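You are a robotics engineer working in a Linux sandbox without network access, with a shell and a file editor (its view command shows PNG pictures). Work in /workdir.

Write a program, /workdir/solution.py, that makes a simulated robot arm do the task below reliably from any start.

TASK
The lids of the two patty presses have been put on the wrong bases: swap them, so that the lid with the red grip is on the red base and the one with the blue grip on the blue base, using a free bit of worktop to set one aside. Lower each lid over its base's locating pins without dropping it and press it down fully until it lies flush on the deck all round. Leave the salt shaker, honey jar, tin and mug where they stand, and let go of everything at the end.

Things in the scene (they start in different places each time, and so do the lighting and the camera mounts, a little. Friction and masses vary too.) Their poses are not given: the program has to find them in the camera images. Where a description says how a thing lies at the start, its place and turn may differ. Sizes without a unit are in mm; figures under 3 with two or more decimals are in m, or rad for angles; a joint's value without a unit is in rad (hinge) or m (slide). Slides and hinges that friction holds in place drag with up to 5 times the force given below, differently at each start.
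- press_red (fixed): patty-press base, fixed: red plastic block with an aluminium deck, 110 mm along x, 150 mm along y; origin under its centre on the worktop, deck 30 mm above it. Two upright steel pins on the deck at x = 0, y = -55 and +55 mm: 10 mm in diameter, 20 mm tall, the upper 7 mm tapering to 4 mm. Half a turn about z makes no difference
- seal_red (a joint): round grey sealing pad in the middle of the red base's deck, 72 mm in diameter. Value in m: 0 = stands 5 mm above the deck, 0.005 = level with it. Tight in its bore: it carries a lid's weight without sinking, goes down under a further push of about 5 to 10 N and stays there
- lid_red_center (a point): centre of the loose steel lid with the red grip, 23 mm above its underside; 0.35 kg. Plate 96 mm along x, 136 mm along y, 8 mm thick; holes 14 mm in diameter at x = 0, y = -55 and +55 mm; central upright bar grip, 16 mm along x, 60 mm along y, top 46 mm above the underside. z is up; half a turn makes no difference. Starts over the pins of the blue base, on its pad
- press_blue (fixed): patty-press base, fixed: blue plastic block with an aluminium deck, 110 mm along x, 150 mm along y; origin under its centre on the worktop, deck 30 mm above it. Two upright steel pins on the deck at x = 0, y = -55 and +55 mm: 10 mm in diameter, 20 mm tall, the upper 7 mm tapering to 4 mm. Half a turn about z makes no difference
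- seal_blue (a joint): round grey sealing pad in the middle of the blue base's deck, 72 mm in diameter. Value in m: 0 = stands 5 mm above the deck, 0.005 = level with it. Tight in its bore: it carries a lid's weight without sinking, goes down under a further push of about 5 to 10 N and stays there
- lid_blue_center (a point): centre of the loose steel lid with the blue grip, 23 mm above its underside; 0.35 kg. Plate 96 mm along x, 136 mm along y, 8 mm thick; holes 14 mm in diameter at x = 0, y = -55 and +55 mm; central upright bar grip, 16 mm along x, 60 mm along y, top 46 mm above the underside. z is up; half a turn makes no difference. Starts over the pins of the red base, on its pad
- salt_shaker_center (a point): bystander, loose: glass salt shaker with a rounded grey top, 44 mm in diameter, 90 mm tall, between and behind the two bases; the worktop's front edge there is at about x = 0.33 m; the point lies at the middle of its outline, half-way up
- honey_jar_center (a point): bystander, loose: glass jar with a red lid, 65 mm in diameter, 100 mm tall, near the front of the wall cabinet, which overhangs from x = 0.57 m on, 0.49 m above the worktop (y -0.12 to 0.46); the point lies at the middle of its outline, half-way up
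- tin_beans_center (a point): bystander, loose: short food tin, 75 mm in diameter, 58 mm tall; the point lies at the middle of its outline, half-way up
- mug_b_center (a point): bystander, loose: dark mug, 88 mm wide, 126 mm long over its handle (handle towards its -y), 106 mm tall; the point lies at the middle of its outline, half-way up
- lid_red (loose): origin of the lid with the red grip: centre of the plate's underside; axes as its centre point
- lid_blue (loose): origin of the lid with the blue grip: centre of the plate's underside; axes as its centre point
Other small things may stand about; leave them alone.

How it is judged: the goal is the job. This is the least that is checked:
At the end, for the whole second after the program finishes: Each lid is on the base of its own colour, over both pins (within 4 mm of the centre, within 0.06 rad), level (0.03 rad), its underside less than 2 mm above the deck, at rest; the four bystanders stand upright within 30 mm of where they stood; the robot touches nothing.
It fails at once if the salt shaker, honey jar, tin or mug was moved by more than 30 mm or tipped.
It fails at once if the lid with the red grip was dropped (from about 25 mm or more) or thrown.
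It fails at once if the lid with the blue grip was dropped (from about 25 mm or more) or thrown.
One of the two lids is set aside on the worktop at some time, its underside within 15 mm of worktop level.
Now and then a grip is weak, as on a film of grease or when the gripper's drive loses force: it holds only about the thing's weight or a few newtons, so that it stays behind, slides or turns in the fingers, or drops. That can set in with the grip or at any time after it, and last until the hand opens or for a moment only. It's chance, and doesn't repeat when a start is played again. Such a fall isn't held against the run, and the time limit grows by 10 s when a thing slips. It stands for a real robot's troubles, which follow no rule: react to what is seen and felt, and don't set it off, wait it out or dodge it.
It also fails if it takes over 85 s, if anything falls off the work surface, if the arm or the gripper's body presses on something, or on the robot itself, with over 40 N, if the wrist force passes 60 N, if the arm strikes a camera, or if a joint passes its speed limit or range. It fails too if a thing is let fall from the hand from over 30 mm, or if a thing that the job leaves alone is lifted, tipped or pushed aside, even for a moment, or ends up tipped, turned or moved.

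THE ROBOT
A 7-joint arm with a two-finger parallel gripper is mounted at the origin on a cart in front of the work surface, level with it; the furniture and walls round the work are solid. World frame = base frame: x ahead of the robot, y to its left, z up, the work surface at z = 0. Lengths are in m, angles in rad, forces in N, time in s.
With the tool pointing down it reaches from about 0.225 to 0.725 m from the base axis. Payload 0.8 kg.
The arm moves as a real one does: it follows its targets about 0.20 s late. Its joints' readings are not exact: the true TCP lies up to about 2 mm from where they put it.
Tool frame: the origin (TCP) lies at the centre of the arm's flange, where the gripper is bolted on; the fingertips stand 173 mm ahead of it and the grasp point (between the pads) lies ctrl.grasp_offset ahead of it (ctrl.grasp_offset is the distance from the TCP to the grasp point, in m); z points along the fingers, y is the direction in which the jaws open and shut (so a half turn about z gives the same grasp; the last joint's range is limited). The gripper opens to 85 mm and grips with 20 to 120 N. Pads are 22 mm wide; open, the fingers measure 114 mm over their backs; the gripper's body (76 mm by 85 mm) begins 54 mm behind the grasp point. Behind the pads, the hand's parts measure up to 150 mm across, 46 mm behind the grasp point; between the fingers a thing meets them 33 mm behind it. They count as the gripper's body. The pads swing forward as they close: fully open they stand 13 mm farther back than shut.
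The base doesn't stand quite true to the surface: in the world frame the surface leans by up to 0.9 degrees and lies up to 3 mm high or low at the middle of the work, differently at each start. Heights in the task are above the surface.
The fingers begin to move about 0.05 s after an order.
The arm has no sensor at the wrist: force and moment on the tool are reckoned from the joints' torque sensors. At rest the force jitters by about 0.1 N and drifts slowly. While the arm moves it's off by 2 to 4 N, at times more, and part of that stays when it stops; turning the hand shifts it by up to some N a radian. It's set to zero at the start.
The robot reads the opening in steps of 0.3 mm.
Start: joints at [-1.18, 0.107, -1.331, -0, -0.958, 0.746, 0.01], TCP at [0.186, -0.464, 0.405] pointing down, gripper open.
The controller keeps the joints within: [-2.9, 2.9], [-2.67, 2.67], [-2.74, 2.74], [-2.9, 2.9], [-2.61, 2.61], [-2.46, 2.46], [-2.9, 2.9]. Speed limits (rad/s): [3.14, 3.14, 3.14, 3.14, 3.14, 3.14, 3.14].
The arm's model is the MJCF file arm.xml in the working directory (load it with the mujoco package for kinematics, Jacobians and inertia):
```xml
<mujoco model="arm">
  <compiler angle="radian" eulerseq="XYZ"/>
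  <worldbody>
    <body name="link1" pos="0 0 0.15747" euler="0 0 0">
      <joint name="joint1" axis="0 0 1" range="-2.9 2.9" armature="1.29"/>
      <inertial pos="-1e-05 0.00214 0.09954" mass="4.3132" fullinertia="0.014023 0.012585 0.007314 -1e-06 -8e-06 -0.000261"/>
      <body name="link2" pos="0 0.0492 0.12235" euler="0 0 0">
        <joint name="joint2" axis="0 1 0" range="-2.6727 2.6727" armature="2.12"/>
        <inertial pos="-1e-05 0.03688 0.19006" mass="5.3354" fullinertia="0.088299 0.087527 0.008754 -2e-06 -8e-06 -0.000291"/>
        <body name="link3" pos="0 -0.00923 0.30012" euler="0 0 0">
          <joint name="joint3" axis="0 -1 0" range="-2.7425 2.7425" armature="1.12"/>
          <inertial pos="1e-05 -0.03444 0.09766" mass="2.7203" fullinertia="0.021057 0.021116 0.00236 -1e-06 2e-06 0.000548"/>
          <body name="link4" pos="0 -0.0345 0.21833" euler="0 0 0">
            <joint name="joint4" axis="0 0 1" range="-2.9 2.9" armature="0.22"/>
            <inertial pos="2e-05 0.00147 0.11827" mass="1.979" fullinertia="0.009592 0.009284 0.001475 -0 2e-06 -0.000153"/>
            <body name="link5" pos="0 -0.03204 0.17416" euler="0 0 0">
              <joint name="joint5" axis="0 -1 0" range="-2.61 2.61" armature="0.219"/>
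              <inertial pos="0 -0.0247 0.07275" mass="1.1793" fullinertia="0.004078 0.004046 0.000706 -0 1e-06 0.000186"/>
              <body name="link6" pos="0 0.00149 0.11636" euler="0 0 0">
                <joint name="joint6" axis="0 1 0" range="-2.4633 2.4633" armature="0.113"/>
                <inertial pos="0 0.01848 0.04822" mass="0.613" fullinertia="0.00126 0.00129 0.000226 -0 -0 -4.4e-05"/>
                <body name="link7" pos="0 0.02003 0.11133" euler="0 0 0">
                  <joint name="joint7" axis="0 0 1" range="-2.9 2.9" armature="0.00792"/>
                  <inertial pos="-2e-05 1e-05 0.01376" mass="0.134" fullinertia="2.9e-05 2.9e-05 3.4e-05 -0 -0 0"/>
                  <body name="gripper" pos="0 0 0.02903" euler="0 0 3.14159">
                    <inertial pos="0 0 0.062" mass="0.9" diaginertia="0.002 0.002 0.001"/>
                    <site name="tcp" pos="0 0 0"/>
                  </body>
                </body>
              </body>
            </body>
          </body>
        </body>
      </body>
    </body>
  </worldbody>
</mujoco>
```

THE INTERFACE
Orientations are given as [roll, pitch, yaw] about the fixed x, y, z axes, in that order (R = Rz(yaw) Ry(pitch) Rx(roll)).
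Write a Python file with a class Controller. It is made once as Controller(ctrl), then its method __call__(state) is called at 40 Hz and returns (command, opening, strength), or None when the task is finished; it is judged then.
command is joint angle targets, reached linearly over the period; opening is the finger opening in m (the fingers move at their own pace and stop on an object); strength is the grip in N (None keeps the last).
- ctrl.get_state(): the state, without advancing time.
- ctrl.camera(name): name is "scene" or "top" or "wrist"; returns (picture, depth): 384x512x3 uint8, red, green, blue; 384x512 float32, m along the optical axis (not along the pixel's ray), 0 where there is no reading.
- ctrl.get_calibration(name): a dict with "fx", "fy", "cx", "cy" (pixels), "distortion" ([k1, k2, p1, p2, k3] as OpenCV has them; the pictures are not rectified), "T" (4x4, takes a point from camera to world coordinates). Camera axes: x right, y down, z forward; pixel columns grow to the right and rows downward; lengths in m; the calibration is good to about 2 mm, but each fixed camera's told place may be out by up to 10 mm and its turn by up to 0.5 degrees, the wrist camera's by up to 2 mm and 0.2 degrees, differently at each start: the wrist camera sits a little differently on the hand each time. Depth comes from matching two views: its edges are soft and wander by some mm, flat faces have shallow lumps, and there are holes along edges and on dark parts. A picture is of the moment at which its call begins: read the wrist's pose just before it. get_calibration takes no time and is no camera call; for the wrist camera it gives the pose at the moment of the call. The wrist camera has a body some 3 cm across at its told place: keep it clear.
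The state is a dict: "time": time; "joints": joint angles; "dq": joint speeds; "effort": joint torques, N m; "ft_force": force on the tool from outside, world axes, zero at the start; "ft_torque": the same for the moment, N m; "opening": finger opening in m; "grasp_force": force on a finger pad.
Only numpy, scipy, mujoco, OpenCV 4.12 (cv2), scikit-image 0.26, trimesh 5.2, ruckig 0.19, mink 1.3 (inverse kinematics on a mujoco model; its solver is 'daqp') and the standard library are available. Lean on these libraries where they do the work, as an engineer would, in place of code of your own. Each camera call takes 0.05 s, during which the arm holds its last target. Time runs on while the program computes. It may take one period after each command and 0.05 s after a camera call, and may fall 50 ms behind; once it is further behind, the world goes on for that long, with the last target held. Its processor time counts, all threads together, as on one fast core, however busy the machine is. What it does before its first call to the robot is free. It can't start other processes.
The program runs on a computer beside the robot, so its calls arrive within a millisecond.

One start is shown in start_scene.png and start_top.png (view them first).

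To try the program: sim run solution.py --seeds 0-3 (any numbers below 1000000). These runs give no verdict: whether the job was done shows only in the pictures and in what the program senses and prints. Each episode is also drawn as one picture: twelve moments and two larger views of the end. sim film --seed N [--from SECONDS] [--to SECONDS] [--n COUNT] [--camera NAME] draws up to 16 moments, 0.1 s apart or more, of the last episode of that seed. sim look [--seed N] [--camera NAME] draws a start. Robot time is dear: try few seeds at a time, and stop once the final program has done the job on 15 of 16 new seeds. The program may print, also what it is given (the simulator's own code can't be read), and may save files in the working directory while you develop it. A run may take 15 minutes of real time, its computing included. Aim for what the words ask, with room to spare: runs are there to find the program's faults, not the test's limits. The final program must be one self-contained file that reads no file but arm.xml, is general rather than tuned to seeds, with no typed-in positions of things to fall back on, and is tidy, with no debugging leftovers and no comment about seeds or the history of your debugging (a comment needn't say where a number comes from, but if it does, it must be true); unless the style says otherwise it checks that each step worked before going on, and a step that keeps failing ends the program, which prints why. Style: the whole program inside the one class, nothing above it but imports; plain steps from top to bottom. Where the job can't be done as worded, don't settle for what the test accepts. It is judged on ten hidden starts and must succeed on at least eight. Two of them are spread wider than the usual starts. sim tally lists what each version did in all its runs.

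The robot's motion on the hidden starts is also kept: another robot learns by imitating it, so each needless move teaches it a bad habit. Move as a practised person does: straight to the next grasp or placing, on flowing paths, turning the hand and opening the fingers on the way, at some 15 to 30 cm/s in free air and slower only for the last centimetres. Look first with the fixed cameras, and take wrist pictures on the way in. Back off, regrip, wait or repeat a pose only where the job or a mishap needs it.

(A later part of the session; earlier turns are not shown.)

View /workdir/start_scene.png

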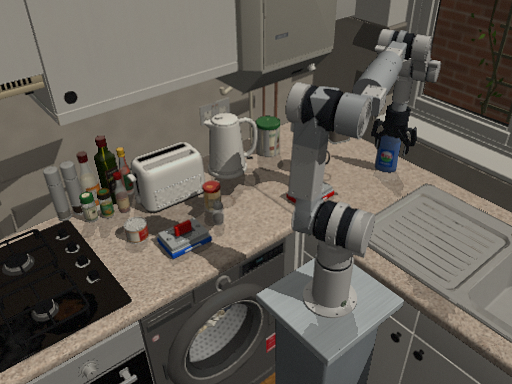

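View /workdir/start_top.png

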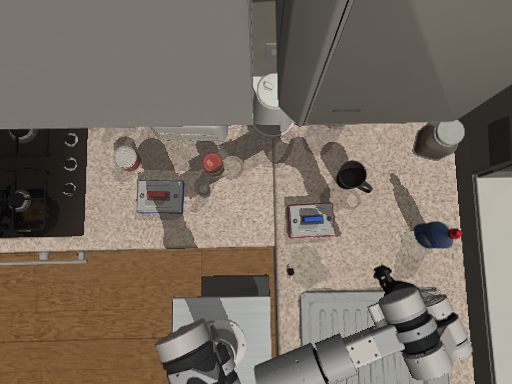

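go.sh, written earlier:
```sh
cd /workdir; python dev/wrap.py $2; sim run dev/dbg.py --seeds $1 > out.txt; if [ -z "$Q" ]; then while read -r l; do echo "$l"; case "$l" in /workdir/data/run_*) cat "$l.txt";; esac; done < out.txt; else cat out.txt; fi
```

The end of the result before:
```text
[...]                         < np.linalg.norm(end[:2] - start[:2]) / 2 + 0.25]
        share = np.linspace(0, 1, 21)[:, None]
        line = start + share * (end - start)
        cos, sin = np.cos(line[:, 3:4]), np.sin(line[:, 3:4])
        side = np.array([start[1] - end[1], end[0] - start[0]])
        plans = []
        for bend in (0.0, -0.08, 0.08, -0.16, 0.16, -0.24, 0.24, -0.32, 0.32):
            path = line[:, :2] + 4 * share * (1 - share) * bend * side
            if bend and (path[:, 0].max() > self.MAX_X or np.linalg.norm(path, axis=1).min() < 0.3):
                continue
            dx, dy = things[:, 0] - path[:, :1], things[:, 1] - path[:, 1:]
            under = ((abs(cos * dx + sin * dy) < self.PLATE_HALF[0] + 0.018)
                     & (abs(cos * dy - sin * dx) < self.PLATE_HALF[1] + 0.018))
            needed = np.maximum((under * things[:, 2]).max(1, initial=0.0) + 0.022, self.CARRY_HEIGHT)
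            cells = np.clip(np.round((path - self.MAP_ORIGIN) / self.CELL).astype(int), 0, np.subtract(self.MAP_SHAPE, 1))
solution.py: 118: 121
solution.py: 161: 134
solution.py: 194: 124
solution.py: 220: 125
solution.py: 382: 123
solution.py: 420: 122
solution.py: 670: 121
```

```bash
cd /workdir; PYTHONPATH=dev python - <<'E'
from ed import F
f=F('solution.py');rep,between=f.rep,f.between
rep("except self.GiveUp as reason:","except (self.GiveUp, self.Mishap) as reason:")
rep('''        ways = [[lid for lid in (self.lids[c], self.half_turned(self.lids[c])) if self.wrist_allows(lid)] for c in order]
''','''        ways = [filter(self.wrist_allows, (self.lids[colour], self.half_turned(self.lids[colour]))) for colour in order]
''')
rep('''            yield from self.run_until(lambda: self.distance_to(hover) < 0.03 and abs(self.pose_of(self.hand) - hover)[3:].max() < 0.2)
''','''            yield from self.run_until(lambda: self.distance_to(hover) < 0.03 and self.turn_to(hover) < 0.2)
''')
rep("abs(self.goal[3:] - grasp[3:]).max() > 0.1","self.turn_to(grasp) > 0.1")
f.s+='''
    def turn_to(self, pose):
        return abs(self.pose_of(self.hand) - pose)[3:].max()
'''
between("                firm, soonest =","                yield from self.look_at_held(colour)\n                self.move(self.holding_pose(cruise)",'''                firm, soonest = self.state["grasp_force"], self.clock + 0.2

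                def grip_gives():
                    return self.clock > soonest and abs(self.state["grasp_force"] - firm) > 0.2 * self.STRENGTH

                yield from self.run_until(lambda: stroke.left < mark or grip_gives(), self.check_carry)
''')
rep('''        yield from self.run_until(
            lambda: self.lowest(self.frame_of(self.target_pose()) @ self.in_hand) > first_height - 0.015 or not self.strokes,
            self.check_carry)
''','''        clear = self.goal[2] - (height - first_height) - 0.015
        yield from self.run_until(lambda: self.target_pose()[2] > clear, self.check_carry)
''')
rep('''        for force in self.PRESS_FORCES:
''','''        for force in self.PRESS_FORCES:
            gap = self.height((self.frame_of(self.goal) @ self.in_hand)[:3, 3]) - self.DECK
            self.move(self.holding_pose(self.bases[colour] @ self.raised(gap)), self.SLOW)    # square to the base
''')
between('''            if self.state["opening"] > 0.012:
                yield from self.run_for(0.3)''','''            self.opening, self.in_hand = self.OPEN, None
        elif''','''            if self.state["opening"] > 0.012:
                yield from self.run_for(0.3)
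                if (yield from self.measure_hold(colour)):
                    return
''')
between("    def look_at_held(","    def fit_worktop(",'''    def measure_hold(self, colour):
        """Measures how the lid sits in the hand and tells whether it is still there.

        Without a clear picture the last measurement stands, as long as the fingers feel the lid.
        """
        if (yield from self.look(colour)):
            self.in_hand = np.linalg.inv(self.hand) @ self.lids[colour]
            return self.in_hand[2, 3] > -self.GRIP_TOP - self.TIP_REACH and self.state["opening"] > 0.010
        self.lids[colour] = self.hand @ self.in_hand
        return self.state["grasp_force"] > 1.0 and self.state["opening"] > 0.010

    def look_at_held(self, colour):
        if not (yield from self.measure_hold(colour)):
            raise self.Mishap("it slipped out of the fingers")

''')
rep("    TRAVEL_HEIGHT =","    TIP_REACH = 0.018        # fingertips below the grasp point\n    TRAVEL_HEIGHT =")
rep("< floor + 0.020:","< floor + self.TIP_REACH + 0.002:")
rep('''                room &= cv2.distanceTransform(np.uint8(self.heights < taller), cv2.DIST_L2, 5) * self.CELL > margin + extra
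''','''                room &= self.distance_inside(self.heights < taller) > margin + extra
''')
rep("cv2.distanceTransform(np.uint8(self.free), cv2.DIST_L2, 5) * self.CELL > margin","self.distance_inside(self.free) > margin")
rep('''    def free_spot(''','''    def distance_inside(self, region):
        return cv2.distanceTransform(np.uint8(region), cv2.DIST_L2, 5) * self.CELL

    def free_spot(''')
rep('''            cells = np.clip(np.round((path - self.MAP_ORIGIN) / self.CELL).astype(int), 0, np.subtract(self.MAP_SHAPE, 1))
''','''            cells = np.clip(self.cell_of(path), 0, np.subtract(self.MAP_SHAPE, 1))
''')
rep("cells = np.round((xy - self.MAP_ORIGIN) / self.CELL).astype(int)","cells = self.cell_of(xy)")
rep('''    def grid_of(''','''    def cell_of(self, xy):
        return np.round((xy - self.MAP_ORIGIN) / self.CELL).astype(int)

    def grid_of(''')
rep('"""Runs the strokes until `done()`, or `timeout` passes. Without one, an arm that lags far behind is a mishap."""','"""Runs the strokes until `done()` or the timeout. Without a timeout, an arm that stalls is a mishap."""')
f.save()
E
awk 'length>120{print FNR": "length}' solution.py; bash dev/go.sh 20-21 dev/inj.py | grep -v "look reach\|look lift" | cut -c1-175; Q=1 bash dev/go.sh 22-23; python dev/plot.py 4 >/dev/null
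```

View /workdir/m.png

```text
seed 20: ran (29.95 s)
peaks (forces smoothed over 0.04 s; joint_speed as a share of its limit): {'wrist_N': 23.42, 'joint_speed': 0.27}
printed:
[(1, 0.3678242271318982), (2, 0.3910637546195812), (3, 0.38702187874280247)]
INJECT 1 3.3 [ 0.396 -0.377  0.112]
3.6 s, blue lid: it slipped out of the fingers
INJECT 2 9.75 [0.402 0.074 0.112]
10.1 s, red lid: it slipped out of the fingers
INJECT 3 20.85 [ 0.376 -0.112  0.112]
21.1 s, blue lid: it slipped out of the fingers
Both lids lie flush on their own bases.
/workdir/data/run_1799219105564913758
plan blue [ 0.394 -0.414  0.039 -3.101] -> [ 4.200e-01 -1.550e-01  2.000e-03 -2.871e+00] [array([-0.,  0.]), np.float64(0.075), np.float64(0.075)]
3.33 look carry blue ok cpu 73 inhand [  0.8  -0.8 -34.4] rot [-0.002 -0.    -0.005] h 73.8..75.0 F [ 1.2 -2.  -3.3]
3.60 look carry blue ok cpu 68 inhand [ 15.   34.6 -73.7] rot [ 0.105 -0.01   0.57 ] h 1.6..76.2 F [ 0.3 -2.3  0.8]
4.65 look recover blue ok cpu 43 inhand [  16.7   -4.4 -160.2] rot [-0.038  0.003  0.008] h -0.1..0.0 F [ 0.1 -2.4  0.3]
plan red [ 0.471  0.283  0.033 -2.561] -> [ 0.395 -0.412  0.034 -3.11 ] [array([-0.056,  0.006]), np.float64(0.075), np.float64(0.075)]
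9.85 look carry red ok cpu 56 inhand [  1.3  -0.5 -40.3] rot [ 0.006 -0.003 -0.004] h 72.6..73.2 F [ 0.1  1.  -0.5]
11.10 look recover red ok cpu 30 inhand [ -29.1    2.5 -160. ] rot [0.093 0.002 0.011] h 0.1..0.3 F [-0.5 -2.9 -0.3]
plan red [ 0.401  0.028 -0.    -2.71 ] -> [ 0.395 -0.412  0.034 -3.11 ] [array([-0.035,  0.   ]), np.float64(0.104), np.float64(0.104)]
14.30 look carry red ok cpu 47 inhand [  0.9  -0.4 -34.4] rot [ 0.003 -0.    -0.003] h 103.5..104.4 F [ 1.7  2.6 -4.8]
14.78 look carry red ok cpu 45 inhand [  0.8  -0.4 -34.5] rot [ 0.001 -0.001 -0.003] h 103.0..104.0 F [ 2.4  1.7 -3.4]
16.73 look press red ok cpu 45 inhand [  1.    0.1 -34.4] rot [ 0.005 -0.004 -0.01 ] h 29.9..30.5 F [-3.4  3.8 21. ] onbase [-0.9  1.8  0.3] 0.004
17.25 look release red ok cpu 43 inhand [ -1.7   3.  -46.5] rot [-0.002  0.003  0.001] h 30.1..30.2 F [-0.2  0.6  0.2] onbase [-1.5  2.1  0.1] -0.003
plan blue [ 3.840e-01 -2.560e-01  2.000e-03 -3.043e+00] -> [ 0.471  0.282  0.028 -2.555] [array([-0.043,  0.007]), np.float64(0.075), np.float64(0.075)]
20.85 look carry blue ok cpu 49 inhand [  0.8  -0.4 -34.6] rot [ 0.003  0.    -0.005] h 76.1..76.7 F [-3.9 -0.7 -1.8]
21.10 look carry blue ok cpu 29 inhand [   4.    -2.5 -109.5] rot [-0.006  0.018 -0.025] h 1.0..6.4 F [-0.9 -1.   1.9]
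21.45 look recover blue ok cpu 48 inhand [  12.2   49.4 -111.6] rot [-0.116 -0.004 -0.002] h -0.0..0.4 F [-5.1 -0.8  0.4]
22.50 look recover blue ok cpu 27 inhand [  -9.9   45.3 -158.8] rot [-0.065  0.004  0.011] h 0.0..0.2 F [-2.9 -2.   0.4]
plan blue [ 3.890e-01 -4.400e-02  1.000e-03 -2.928e+00] -> [ 0.471  0.282  0.028 -2.555] [array([-0.026,  0.007]), np.float64(0.075), np.float64(0.075)]
25.52 look carry blue ok cpu 51 inhand [  0.7  -0.3 -34.1] rot [ 0.002  0.    -0.005] h 73.9..75.4 F [-1.2 -1.9 -3.5]
26.00 look carry blue ok cpu 56 inhand [  0.8  -0.4 -34.1] rot [ 0.003 -0.    -0.004] h 73.5..74.7 F [-3.2 -3.1 -4.7]
27.75 look press blue ok cpu 43 inhand [  1.2   0.1 -34.1] rot [ 0.005 -0.004 -0.006] h 30.1..30.4 F [-4.5 -2.5 21.2] onbase [-1.5  0.6  0.3] 0.003
28.27 look release blue ok cpu 60 inhand [ -3.3  -0.4 -46.3] rot [-0.001  0.004 -0.003] h 30.0..30.1 F [ 0.4 -0.4  0.9] onbase [-2.4  0.2  0.1] -0.003
seed 21: ran (15.32 s)
peaks (forces smoothed over 0.04 s; joint_speed as a share of its limit): {'wrist_N': 6.49, 'joint_speed': 0.38}
printed:
[(1, 0.6060085682420585), (2, 0.7695425650318228), (3, 0.10158584022919226)]
INJECT 1 4.0 [ 0.465 -0.177  0.113]
4.3 s, red lid: it slipped out of the fingers
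INJECT 2 10.07 [ 0.382 -0.075  0.114]
10.4 s, blue lid: it slipped out of the fingers
11.80 look recover blue NONE cpu 25 inhand [ 128.    56.3 -159.7] rot [ 0.024  0.367 -0.161] h -31.3..26.5 F [ 0.1 -1.2 -1.8]
Giving up: the blue lid is nowhere to be seen with its grip up
/workdir/data/run_1799219067107887076
plan red [ 0.483 -0.234  0.038 -3.594] -> [ 4.250e-01 -6.000e-02  3.000e-03 -3.611e+00] [array([-0., -0.]), np.float64(0.075), np.float64(0.075)]
4.10 look carry red ok cpu 55 inhand [  1.   -0.1 -40.3] rot [ 0.    -0.002 -0.003] h 70.6..71.1 F [-0.7  0.1 -0.9]
5.40 look recover red ok cpu 45 inhand [  12.4   66.4 -157.7] rot [-0.07  -0.01   0.014] h 0.0..0.2 F [-1.1 -0.4 -0.9]
plan blue [ 0.474  0.232  0.035 -3.634] -> [ 0.483 -0.233  0.033 -3.605] [array([-0.112, -0.002]), np.float64(0.075), np.float64(0.075)]
9.93 look carry blue ok cpu 54 inhand [  0.8   0.  -34.4] rot [ 0.    -0.003 -0.001] h 75.4..75.9 F [ 0.2  2.2 -4.9]
10.20 look carry blue ok cpu 49 inhand [  2.7   0.3 -52.5] rot [ 0.007 -0.005  0.   ] h 59.1..59.4 F [-0.3  0.5 -2.1]
10.40 look carry blue ok cpu 51 inhand [ 64.6  -5.5 -87.4] rot [-0.041  0.513 -0.012] h 0.8..49.9 F [-1.2  2.3 -0.6]
10.75 look recover blue ok cpu 64 inhand [ 177.6  -14.6 -118.5] rot [ 0.019  0.374 -0.177] h -31.6..26.4 F [ 0.8  0.7 -0.9]
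11.80 look recover blue NONE cpu 25 inhand [ 128.    56.3 -159.7] rot [ 0.024  0.367 -0.161] h -31.3..26.5 F [ 0.1 -1.2 -1.8]
seed 20 drawn, picture: /workdir/pics/film_37_20.png
seed 21 drawn, picture: /workdir/pics/film_37_21.png
2 run
seed 22: ran (21.07 s, 0.07 s of it while the program computed)
  peaks (forces smoothed over 0.04 s; joint_speed as a share of its limit): {'wrist_N': 23.64, 'joint_speed': 0.23}
  printed:
    Both lids lie flush on their own bases.
    /workdir/data/run_1799219196983131058
seed 23: ran (20.77 s, 0.07 s of it while the program computed)
  peaks (forces smoothed over 0.04 s; joint_speed as a share of its limit): {'wrist_N': 27.09, 'joint_speed': 0.38}
  printed:
    Both lids lie flush on their own bases.
    /workdir/data/run_1799219176045277125
seed 22 drawn, picture: /workdir/pics/film_39_22.png
seed 23 drawn, picture: /workdir/pics/film_39_23.png
2 run
```

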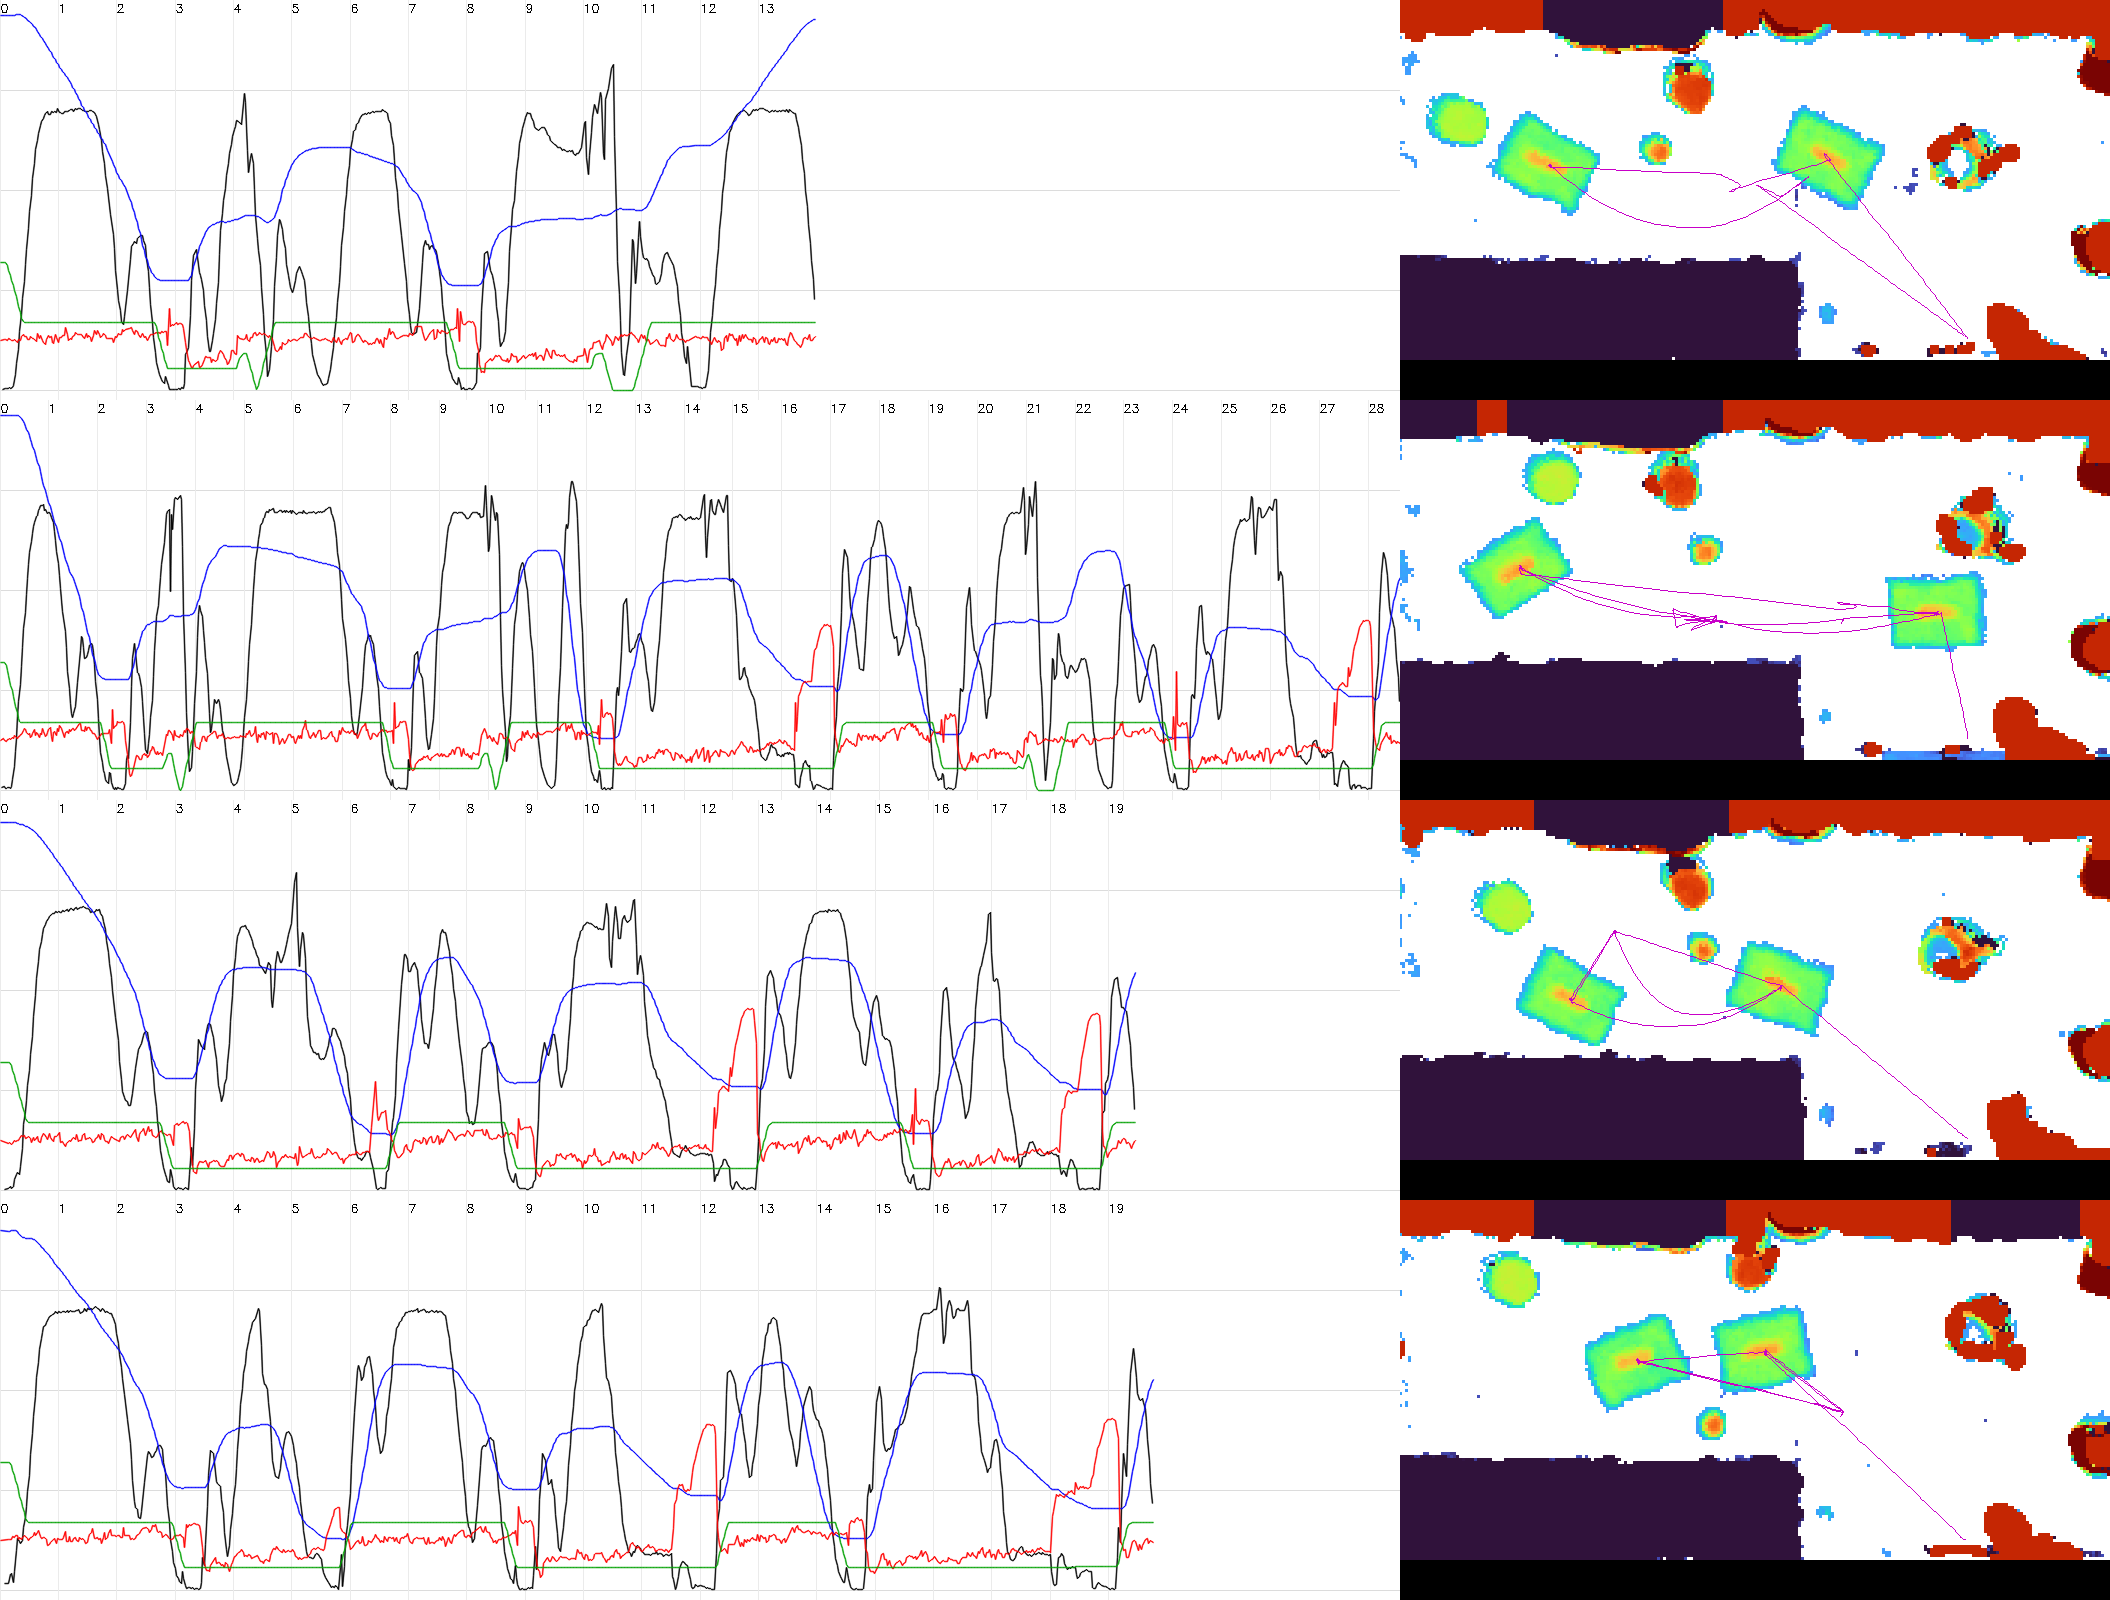

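```bash
cd /workdir; md5sum solution.py; sim run solution.py --seeds 1000-1007
```

```text
dbc80cfbb6f7c0eb0df11652a956d324  solution.py
seed 1000: ran (22.3 s, 0.05 s of it while the program computed)
  peaks (forces smoothed over 0.04 s; joint_speed as a share of its limit): {'wrist_N': 26.3, 'joint_speed': 0.37}
  printed:
    Both lids lie flush on their own bases.
seed 1001: ran (23.22 s)
  peaks (forces smoothed over 0.04 s; joint_speed as a share of its limit): {'wrist_N': 21.93, 'joint_speed': 0.4}
  printed:
    Both lids lie flush on their own bases.
seed 1002: ran (21.05 s)
  peaks (forces smoothed over 0.04 s; joint_speed as a share of its limit): {'wrist_N': 24.13, 'joint_speed': 0.29}
  printed:
    Both lids lie flush on their own bases.
seed 1003: ran (19.9 s)
  peaks (forces smoothed over 0.04 s; joint_speed as a share of its limit): {'wrist_N': 22.66, 'joint_speed': 0.3}
  printed:
    Both lids lie flush on their own bases.
seed 1004: ran (20.07 s)
  peaks (forces smoothed over 0.04 s; joint_speed as a share of its limit): {'wrist_N': 24.66, 'joint_speed': 0.26}
  printed:
    Both lids lie flush on their own bases.
seed 1005: ran (22.45 s)
  peaks (forces smoothed over 0.04 s; joint_speed as a share of its limit): {'wrist_N': 25.53, 'joint_speed': 0.28}
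  printed:
    Both lids lie flush on their own bases.
seed 1006: ran (19.87 s, 0.09 s of it while the program computed)
  peaks (forces smoothed over 0.04 s; joint_speed as a share of its limit): {'wrist_N': 25.56, 'joint_speed': 0.34}
  printed:
    Both lids lie flush on their own bases.
seed 1007: ran (19.97 s)
  peaks (forces smoothed over 0.04 s; joint_speed as a share of its limit): {'wrist_N': 26.95, 'joint_speed': 0.39}
  printed:
    Both lids lie flush on their own bases.
seed 1000 drawn, picture: /workdir/pics/film_47_1000.png
seed 1001 drawn, picture: /workdir/pics/film_47_1001.png
seed 1002 drawn, picture: /workdir/pics/film_47_1002.png
seed 1003 drawn, picture: /workdir/pics/film_47_1003.png
seed 1004 drawn, picture: /workdir/pics/film_47_1004.png
seed 1005 drawn, picture: /workdir/pics/film_47_1005.png
seed 1006 drawn, picture: /workdir/pics/film_47_1006.png
seed 1007 drawn, picture: /workdir/pics/film_47_1007.png
8 run
```

```bash
cd /workdir; sim run solution.py --seeds 1008-1015 | grep -v drawn; cat > dev/ends.py <<'E'
import glob,cv2,numpy as np,sys
for n,r in (('m.png',range(1000,1008)),('m2.png',range(1008,1016))):
    ims=[]
    for s in r:
        a=cv2.imread(sorted(glob.glob(f'pics/film_*_{s}.png'))[-1])
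        t=np.hstack([cv2.resize(a[40:180,30:210],(290,225)),cv2.resize(a[450+40:450+180,930:1110],(290,225)),cv2.resize(a[780:1005,640:1140],(400,180)).__class__ and a[790:1015,690:1110]])
        ims.append(t)
    cv2.imwrite(n,np.vstack([np.hstack(ims[i:i+2]) for i in range(0,8,2)]))
E
python dev/ends.py
```

View /workdir/m.png

View /workdir/m2.png

```text
seed 1008: ran (20.3 s)
  peaks (forces smoothed over 0.04 s; joint_speed as a share of its limit): {'wrist_N': 24.42, 'joint_speed': 0.62}
  printed:
    Both lids lie flush on their own bases.
seed 1009: ran (20.55 s)
  peaks (forces smoothed over 0.04 s; joint_speed as a share of its limit): {'wrist_N': 24.35, 'joint_speed': 0.28}
  printed:
    Both lids lie flush on their own bases.
seed 1010: ran (22.2 s)
  peaks (forces smoothed over 0.04 s; joint_speed as a share of its limit): {'wrist_N': 22.55, 'joint_speed': 0.36}
  printed:
    Both lids lie flush on their own bases.
seed 1011: ran (22.32 s)
  peaks (forces smoothed over 0.04 s; joint_speed as a share of its limit): {'wrist_N': 22.16, 'joint_speed': 0.4}
  printed:
    Both lids lie flush on their own bases.
seed 1012: ran (21.75 s)
  peaks (forces smoothed over 0.04 s; joint_speed as a share of its limit): {'wrist_N': 24.81, 'joint_speed': 0.35}
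  printed:
    Both lids lie flush on their own bases.
seed 1013: ran (21.3 s)
  peaks (forces smoothed over 0.04 s; joint_speed as a share of its limit): {'wrist_N': 22.74, 'joint_speed': 0.25}
  printed:
    Both lids lie flush on their own bases.
seed 1014: ran (24.12 s)
  peaks (forces smoothed over 0.04 s; joint_speed as a share of its limit): {'wrist_N': 25.67, 'joint_speed': 0.29}
  printed:
    3.0 s, blue lid: it slid in the fingers as it was lifted
    Both lids lie flush on their own bases.
seed 1015: ran (21.22 s)
  peaks (forces smoothed over 0.04 s; joint_speed as a share of its limit): {'wrist_N': 24.5, 'joint_speed': 0.5}
  printed:
    Both lids lie flush on their own bases.
8 run
```

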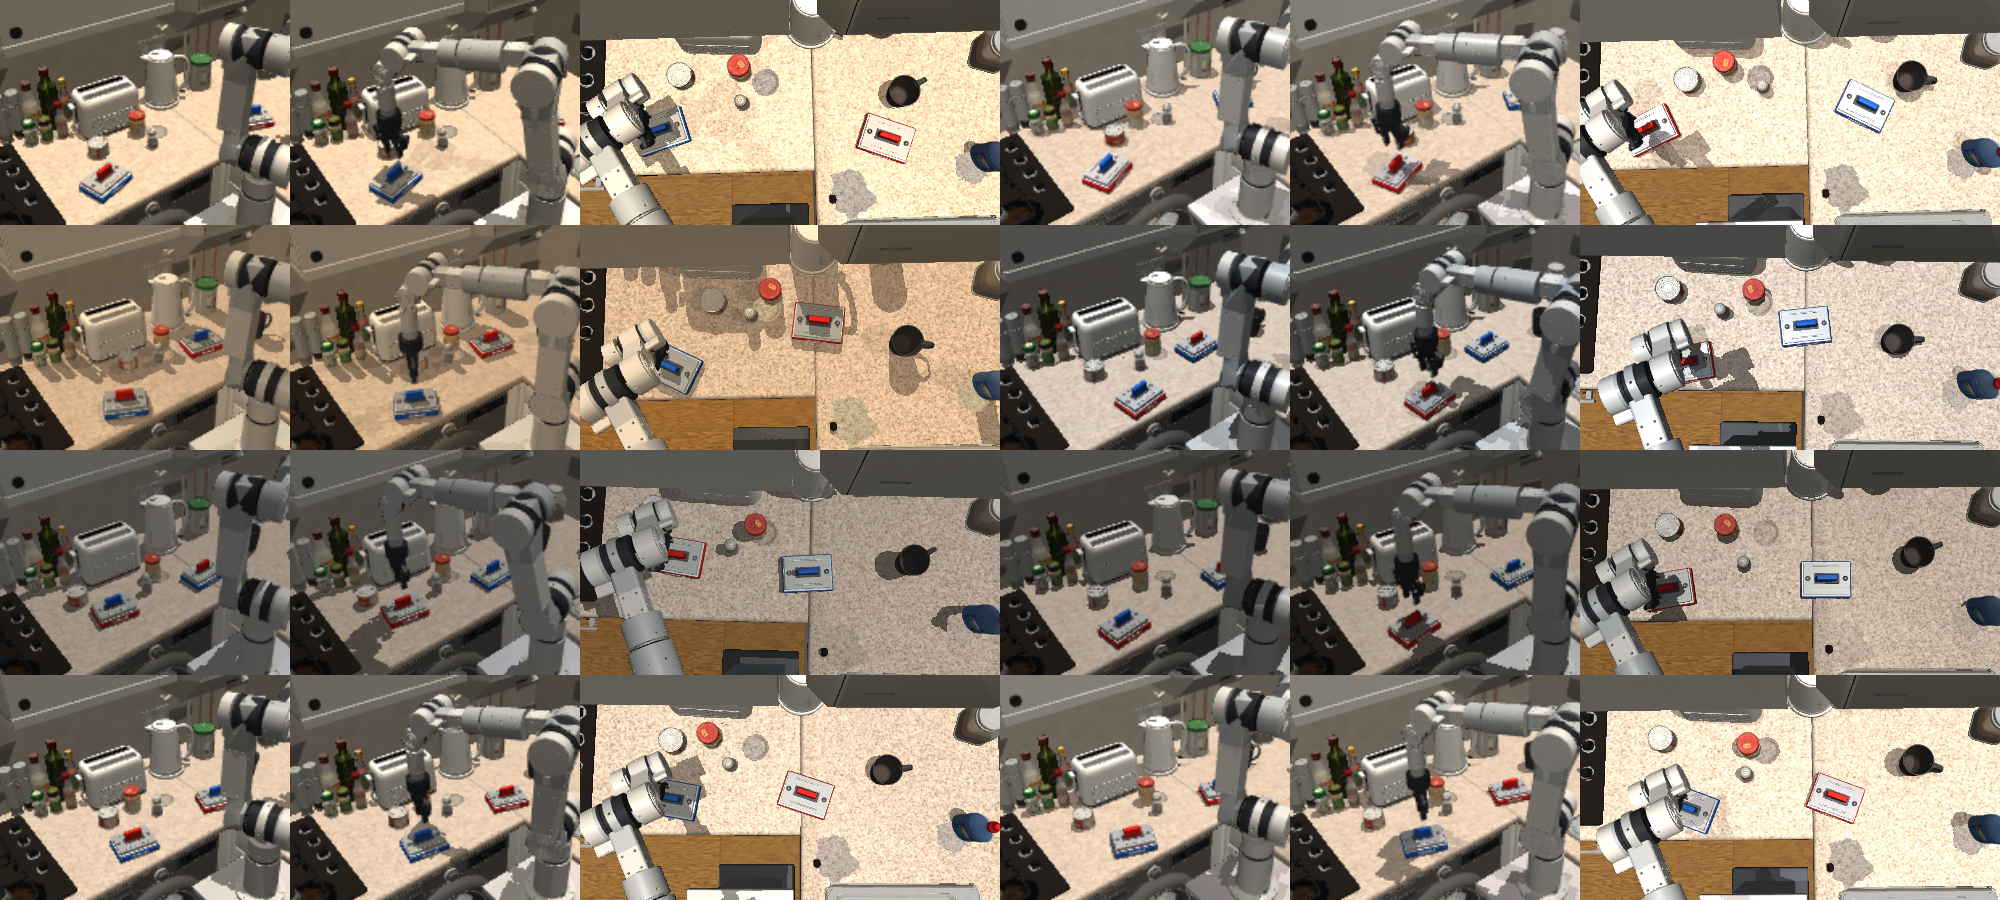

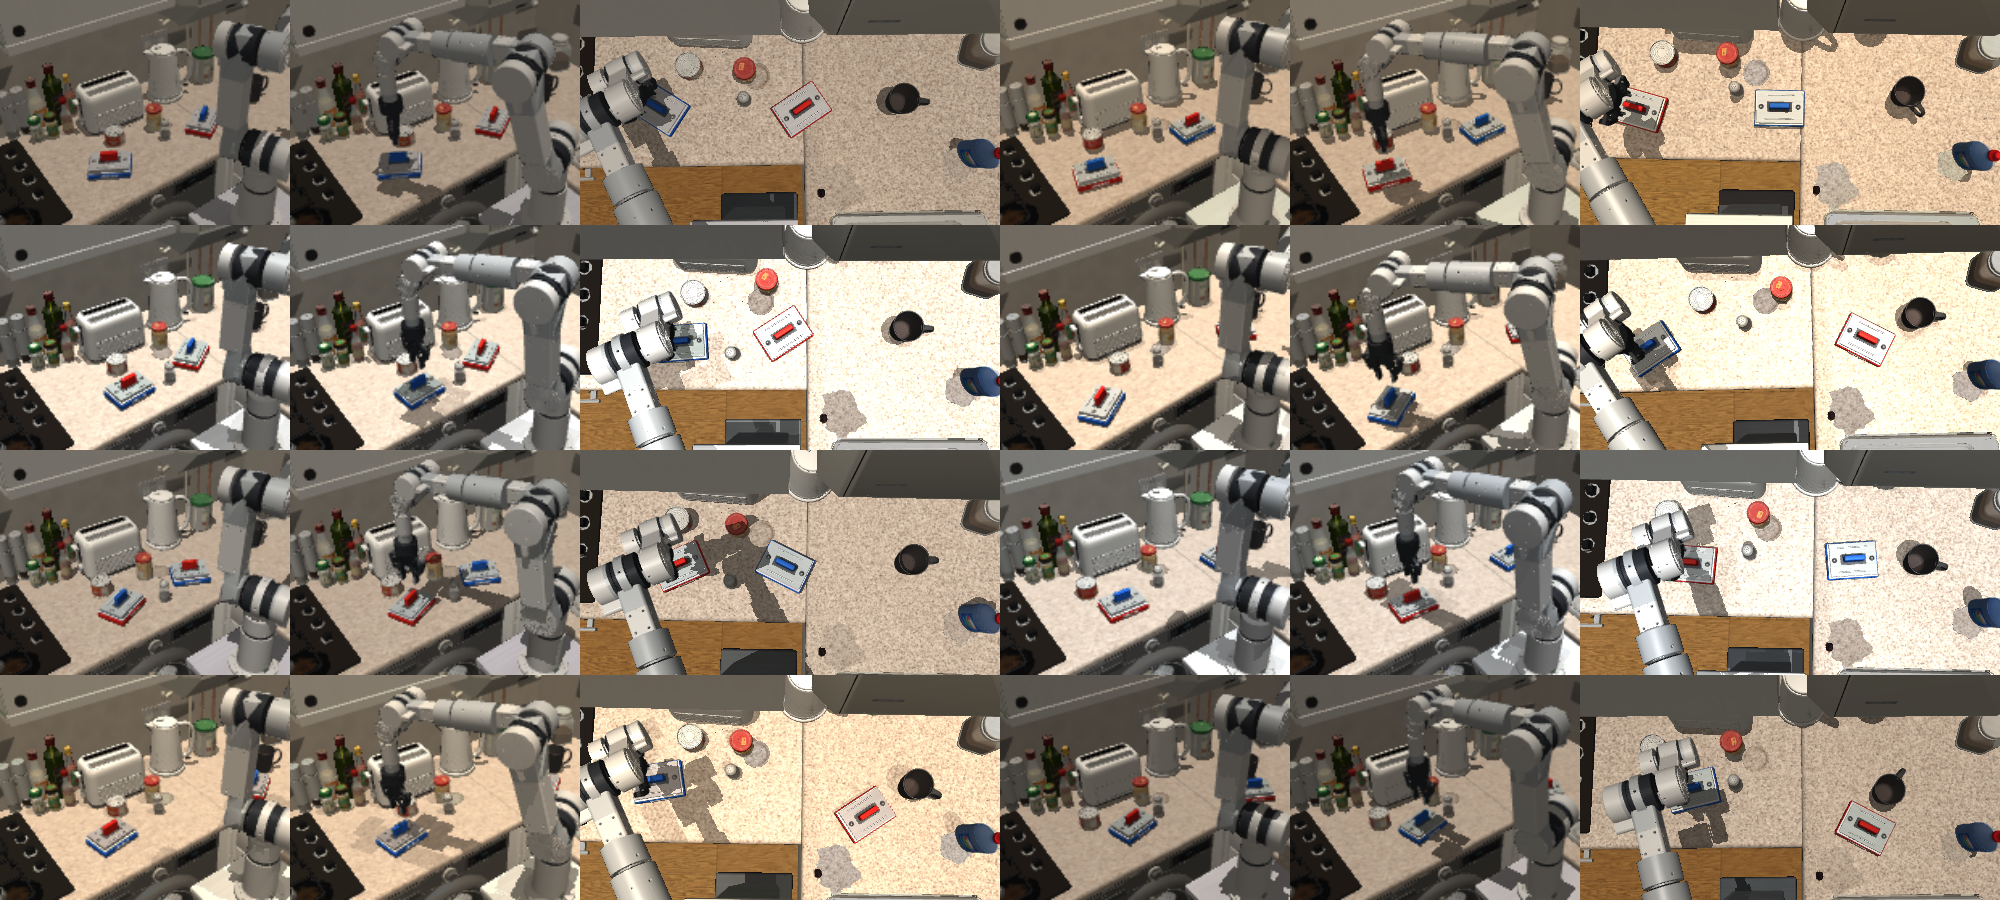

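```bash
cd /workdir; sim film --seed 1015 --camera top --count 12; sim tally | tail -15; md5sum solution.py; grep -n "#" solution.py | grep -iv "\-\-\-\-" | cut -c1-150; cp $(ls -t pics/* | head -1) m.png
```

View /workdir/m.png

```text
version 1, dev/cap.py: 8 runs, on seeds 0-7; peak wrist force 1 N, highest fall 0 mm, largest shift of a thing to be left alone 0 mm
version 2, dev/cap.py: 12 runs, on seeds 4-15; peak wrist force 1 N, highest fall 0 mm, largest shift of a thing to be left alone 0 mm
version 3, dev/exp1.py: 2 runs, on seeds 0-1; peak wrist force 37 N, highest fall 0 mm, largest shift of a thing to be left alone 0 mm
version 4, dev/dbg.py: 2 runs, on seeds 0-1; peak wrist force 29 N, highest fall 0 mm, largest shift of a thing to be left alone 0 mm
version 5, dev/dbg.py: 3 runs, on seeds 0,2-3; peak wrist force 31 N, highest fall 0 mm, largest shift of a thing to be left alone 0 mm
version 6, dev/dbg.py: 4 runs, on seeds 2-5; peak wrist force 26 N, highest fall 0 mm, largest shift of a thing to be left alone 0 mm
version 7, dev/dbg.py: 4 runs, on seeds 12-15; peak wrist force 38 N, highest fall 724 mm, largest shift of a thing to be left alone 9 mm
version 8, dev/dbg.py: 2 runs, on seeds 20-21; peak wrist force 23 N, highest fall 740 mm, largest shift of a thing to be left alone 0 mm
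version 9, dev/dbg.py: 2 runs, on seeds 22-23; peak wrist force 27 N, highest fall 0 mm, largest shift of a thing to be left alone 0 mm
version 10, solution.py as it stands: 16 runs, on seeds 1000-1015; peak wrist force 27 N, highest fall 0 mm, largest shift of a thing to be left alone 0 mm
dbc80cfbb6f7c0eb0df11652a956d324  solution.py
21:    # The things (m).
31:    # The motion (m, m/s, N).
33:    GRASP_HEIGHT = 0.033     # grasp point above the lid's underside
34:    TIP_REACH = 0.018        # fingertips below the grasp point
35:    TRAVEL_HEIGHT = 0.150    # empty hand: above the bystanders, with the wrist below the wall cabinet
36:    CARRY_HEIGHT = 0.075     # least height of a carried lid's underside
37:    MAX_X = 0.53             # keeps the wrist in front of the wall cabinet
44:    # The map of the worktop.
71:        self.goal = self.start.copy()    # the hand's pose once all strokes have run out
77:        self.worktop = np.zeros(3)       # z = a x + b y + c
78:        self.lids = {}                   # colour -> frame under the plate's centre
79:        self.bases = {}                  # colour -> frame of a lid that lies flush on it
80:        self.free = None                 # cells of the map with nothing on them
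81:        self.in_hand = None              # frame of the held lid in the hand's frame
82:        self.free_force = np.zeros(3)    # force reading when nothing touches
114:        # A lid can be gripped either way round: take the ways that turn the hand least.
190:        # Look before the lid comes over the pins, before it goes down, and whenever the grip is felt to give.
239:            self.move(self.holding_pose(self.bases[colour] @ self.raised(gap)), self.SLOW)    # square to the base
293:        # Put the wrist camera, not the fingers, above the place where the lid was lost.
303:            self.move(self.start, self.FAST)    # out of the top camera's way
344:        # Dark things give no depth: a gap in the middle of the worktop counts as a thing as tall as the mug.
350:        # The wrist camera shows small things that the lumps in the view from above may hide.
431:            risk = under.any(1).mean() + 6 * (~self.inside_edge[tuple(cells.T)]).mean()    # should the lid fall
452:        # Each camera has its own errors, so heights are taken from the worktop as it shows in the same picture.
460:            yield self.command(lead=self.PERIOD)    # the target stands still during the picture
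547:            # The plate: the plane through most points round the bar, at the right distance below its top.
590:        # Outline pixels border on something lower; those next to the fingers or the grip don't count.
609:            return abs((edge - fit[:2]) @ [[cos, -sin], [sin, cos]]) - self.PLATE_HALF + 0.0012    # soft edges erode
usage: sim [-h] {run,look,film,tally} ...
sim: error: unrecognized arguments: --count 12
grep: warning: stray \ before -
grep: warning: stray \ before -
grep: warning: stray \ before -
```

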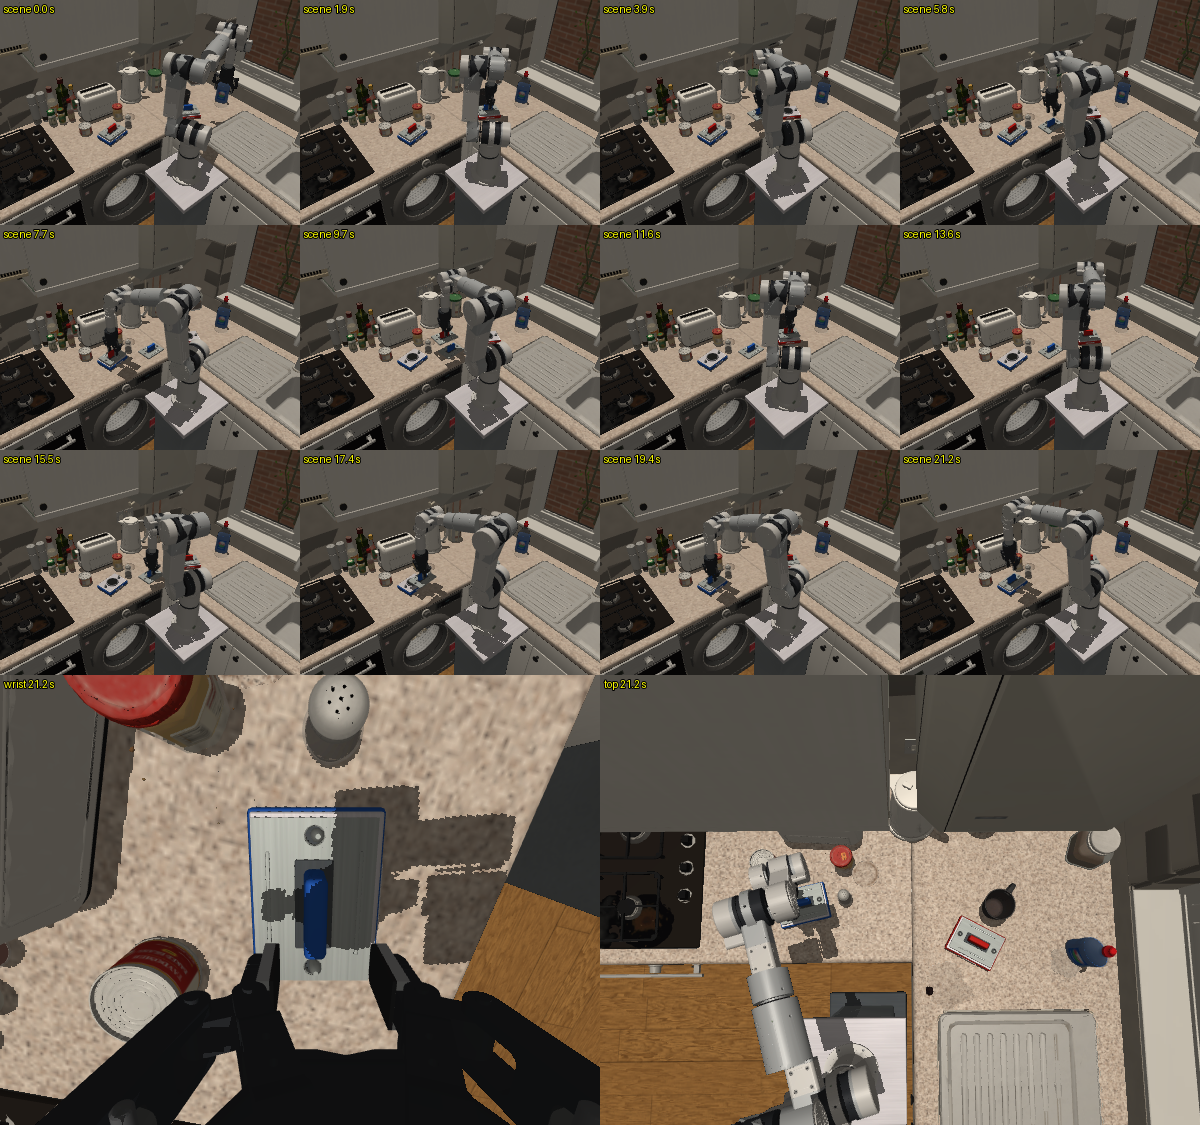

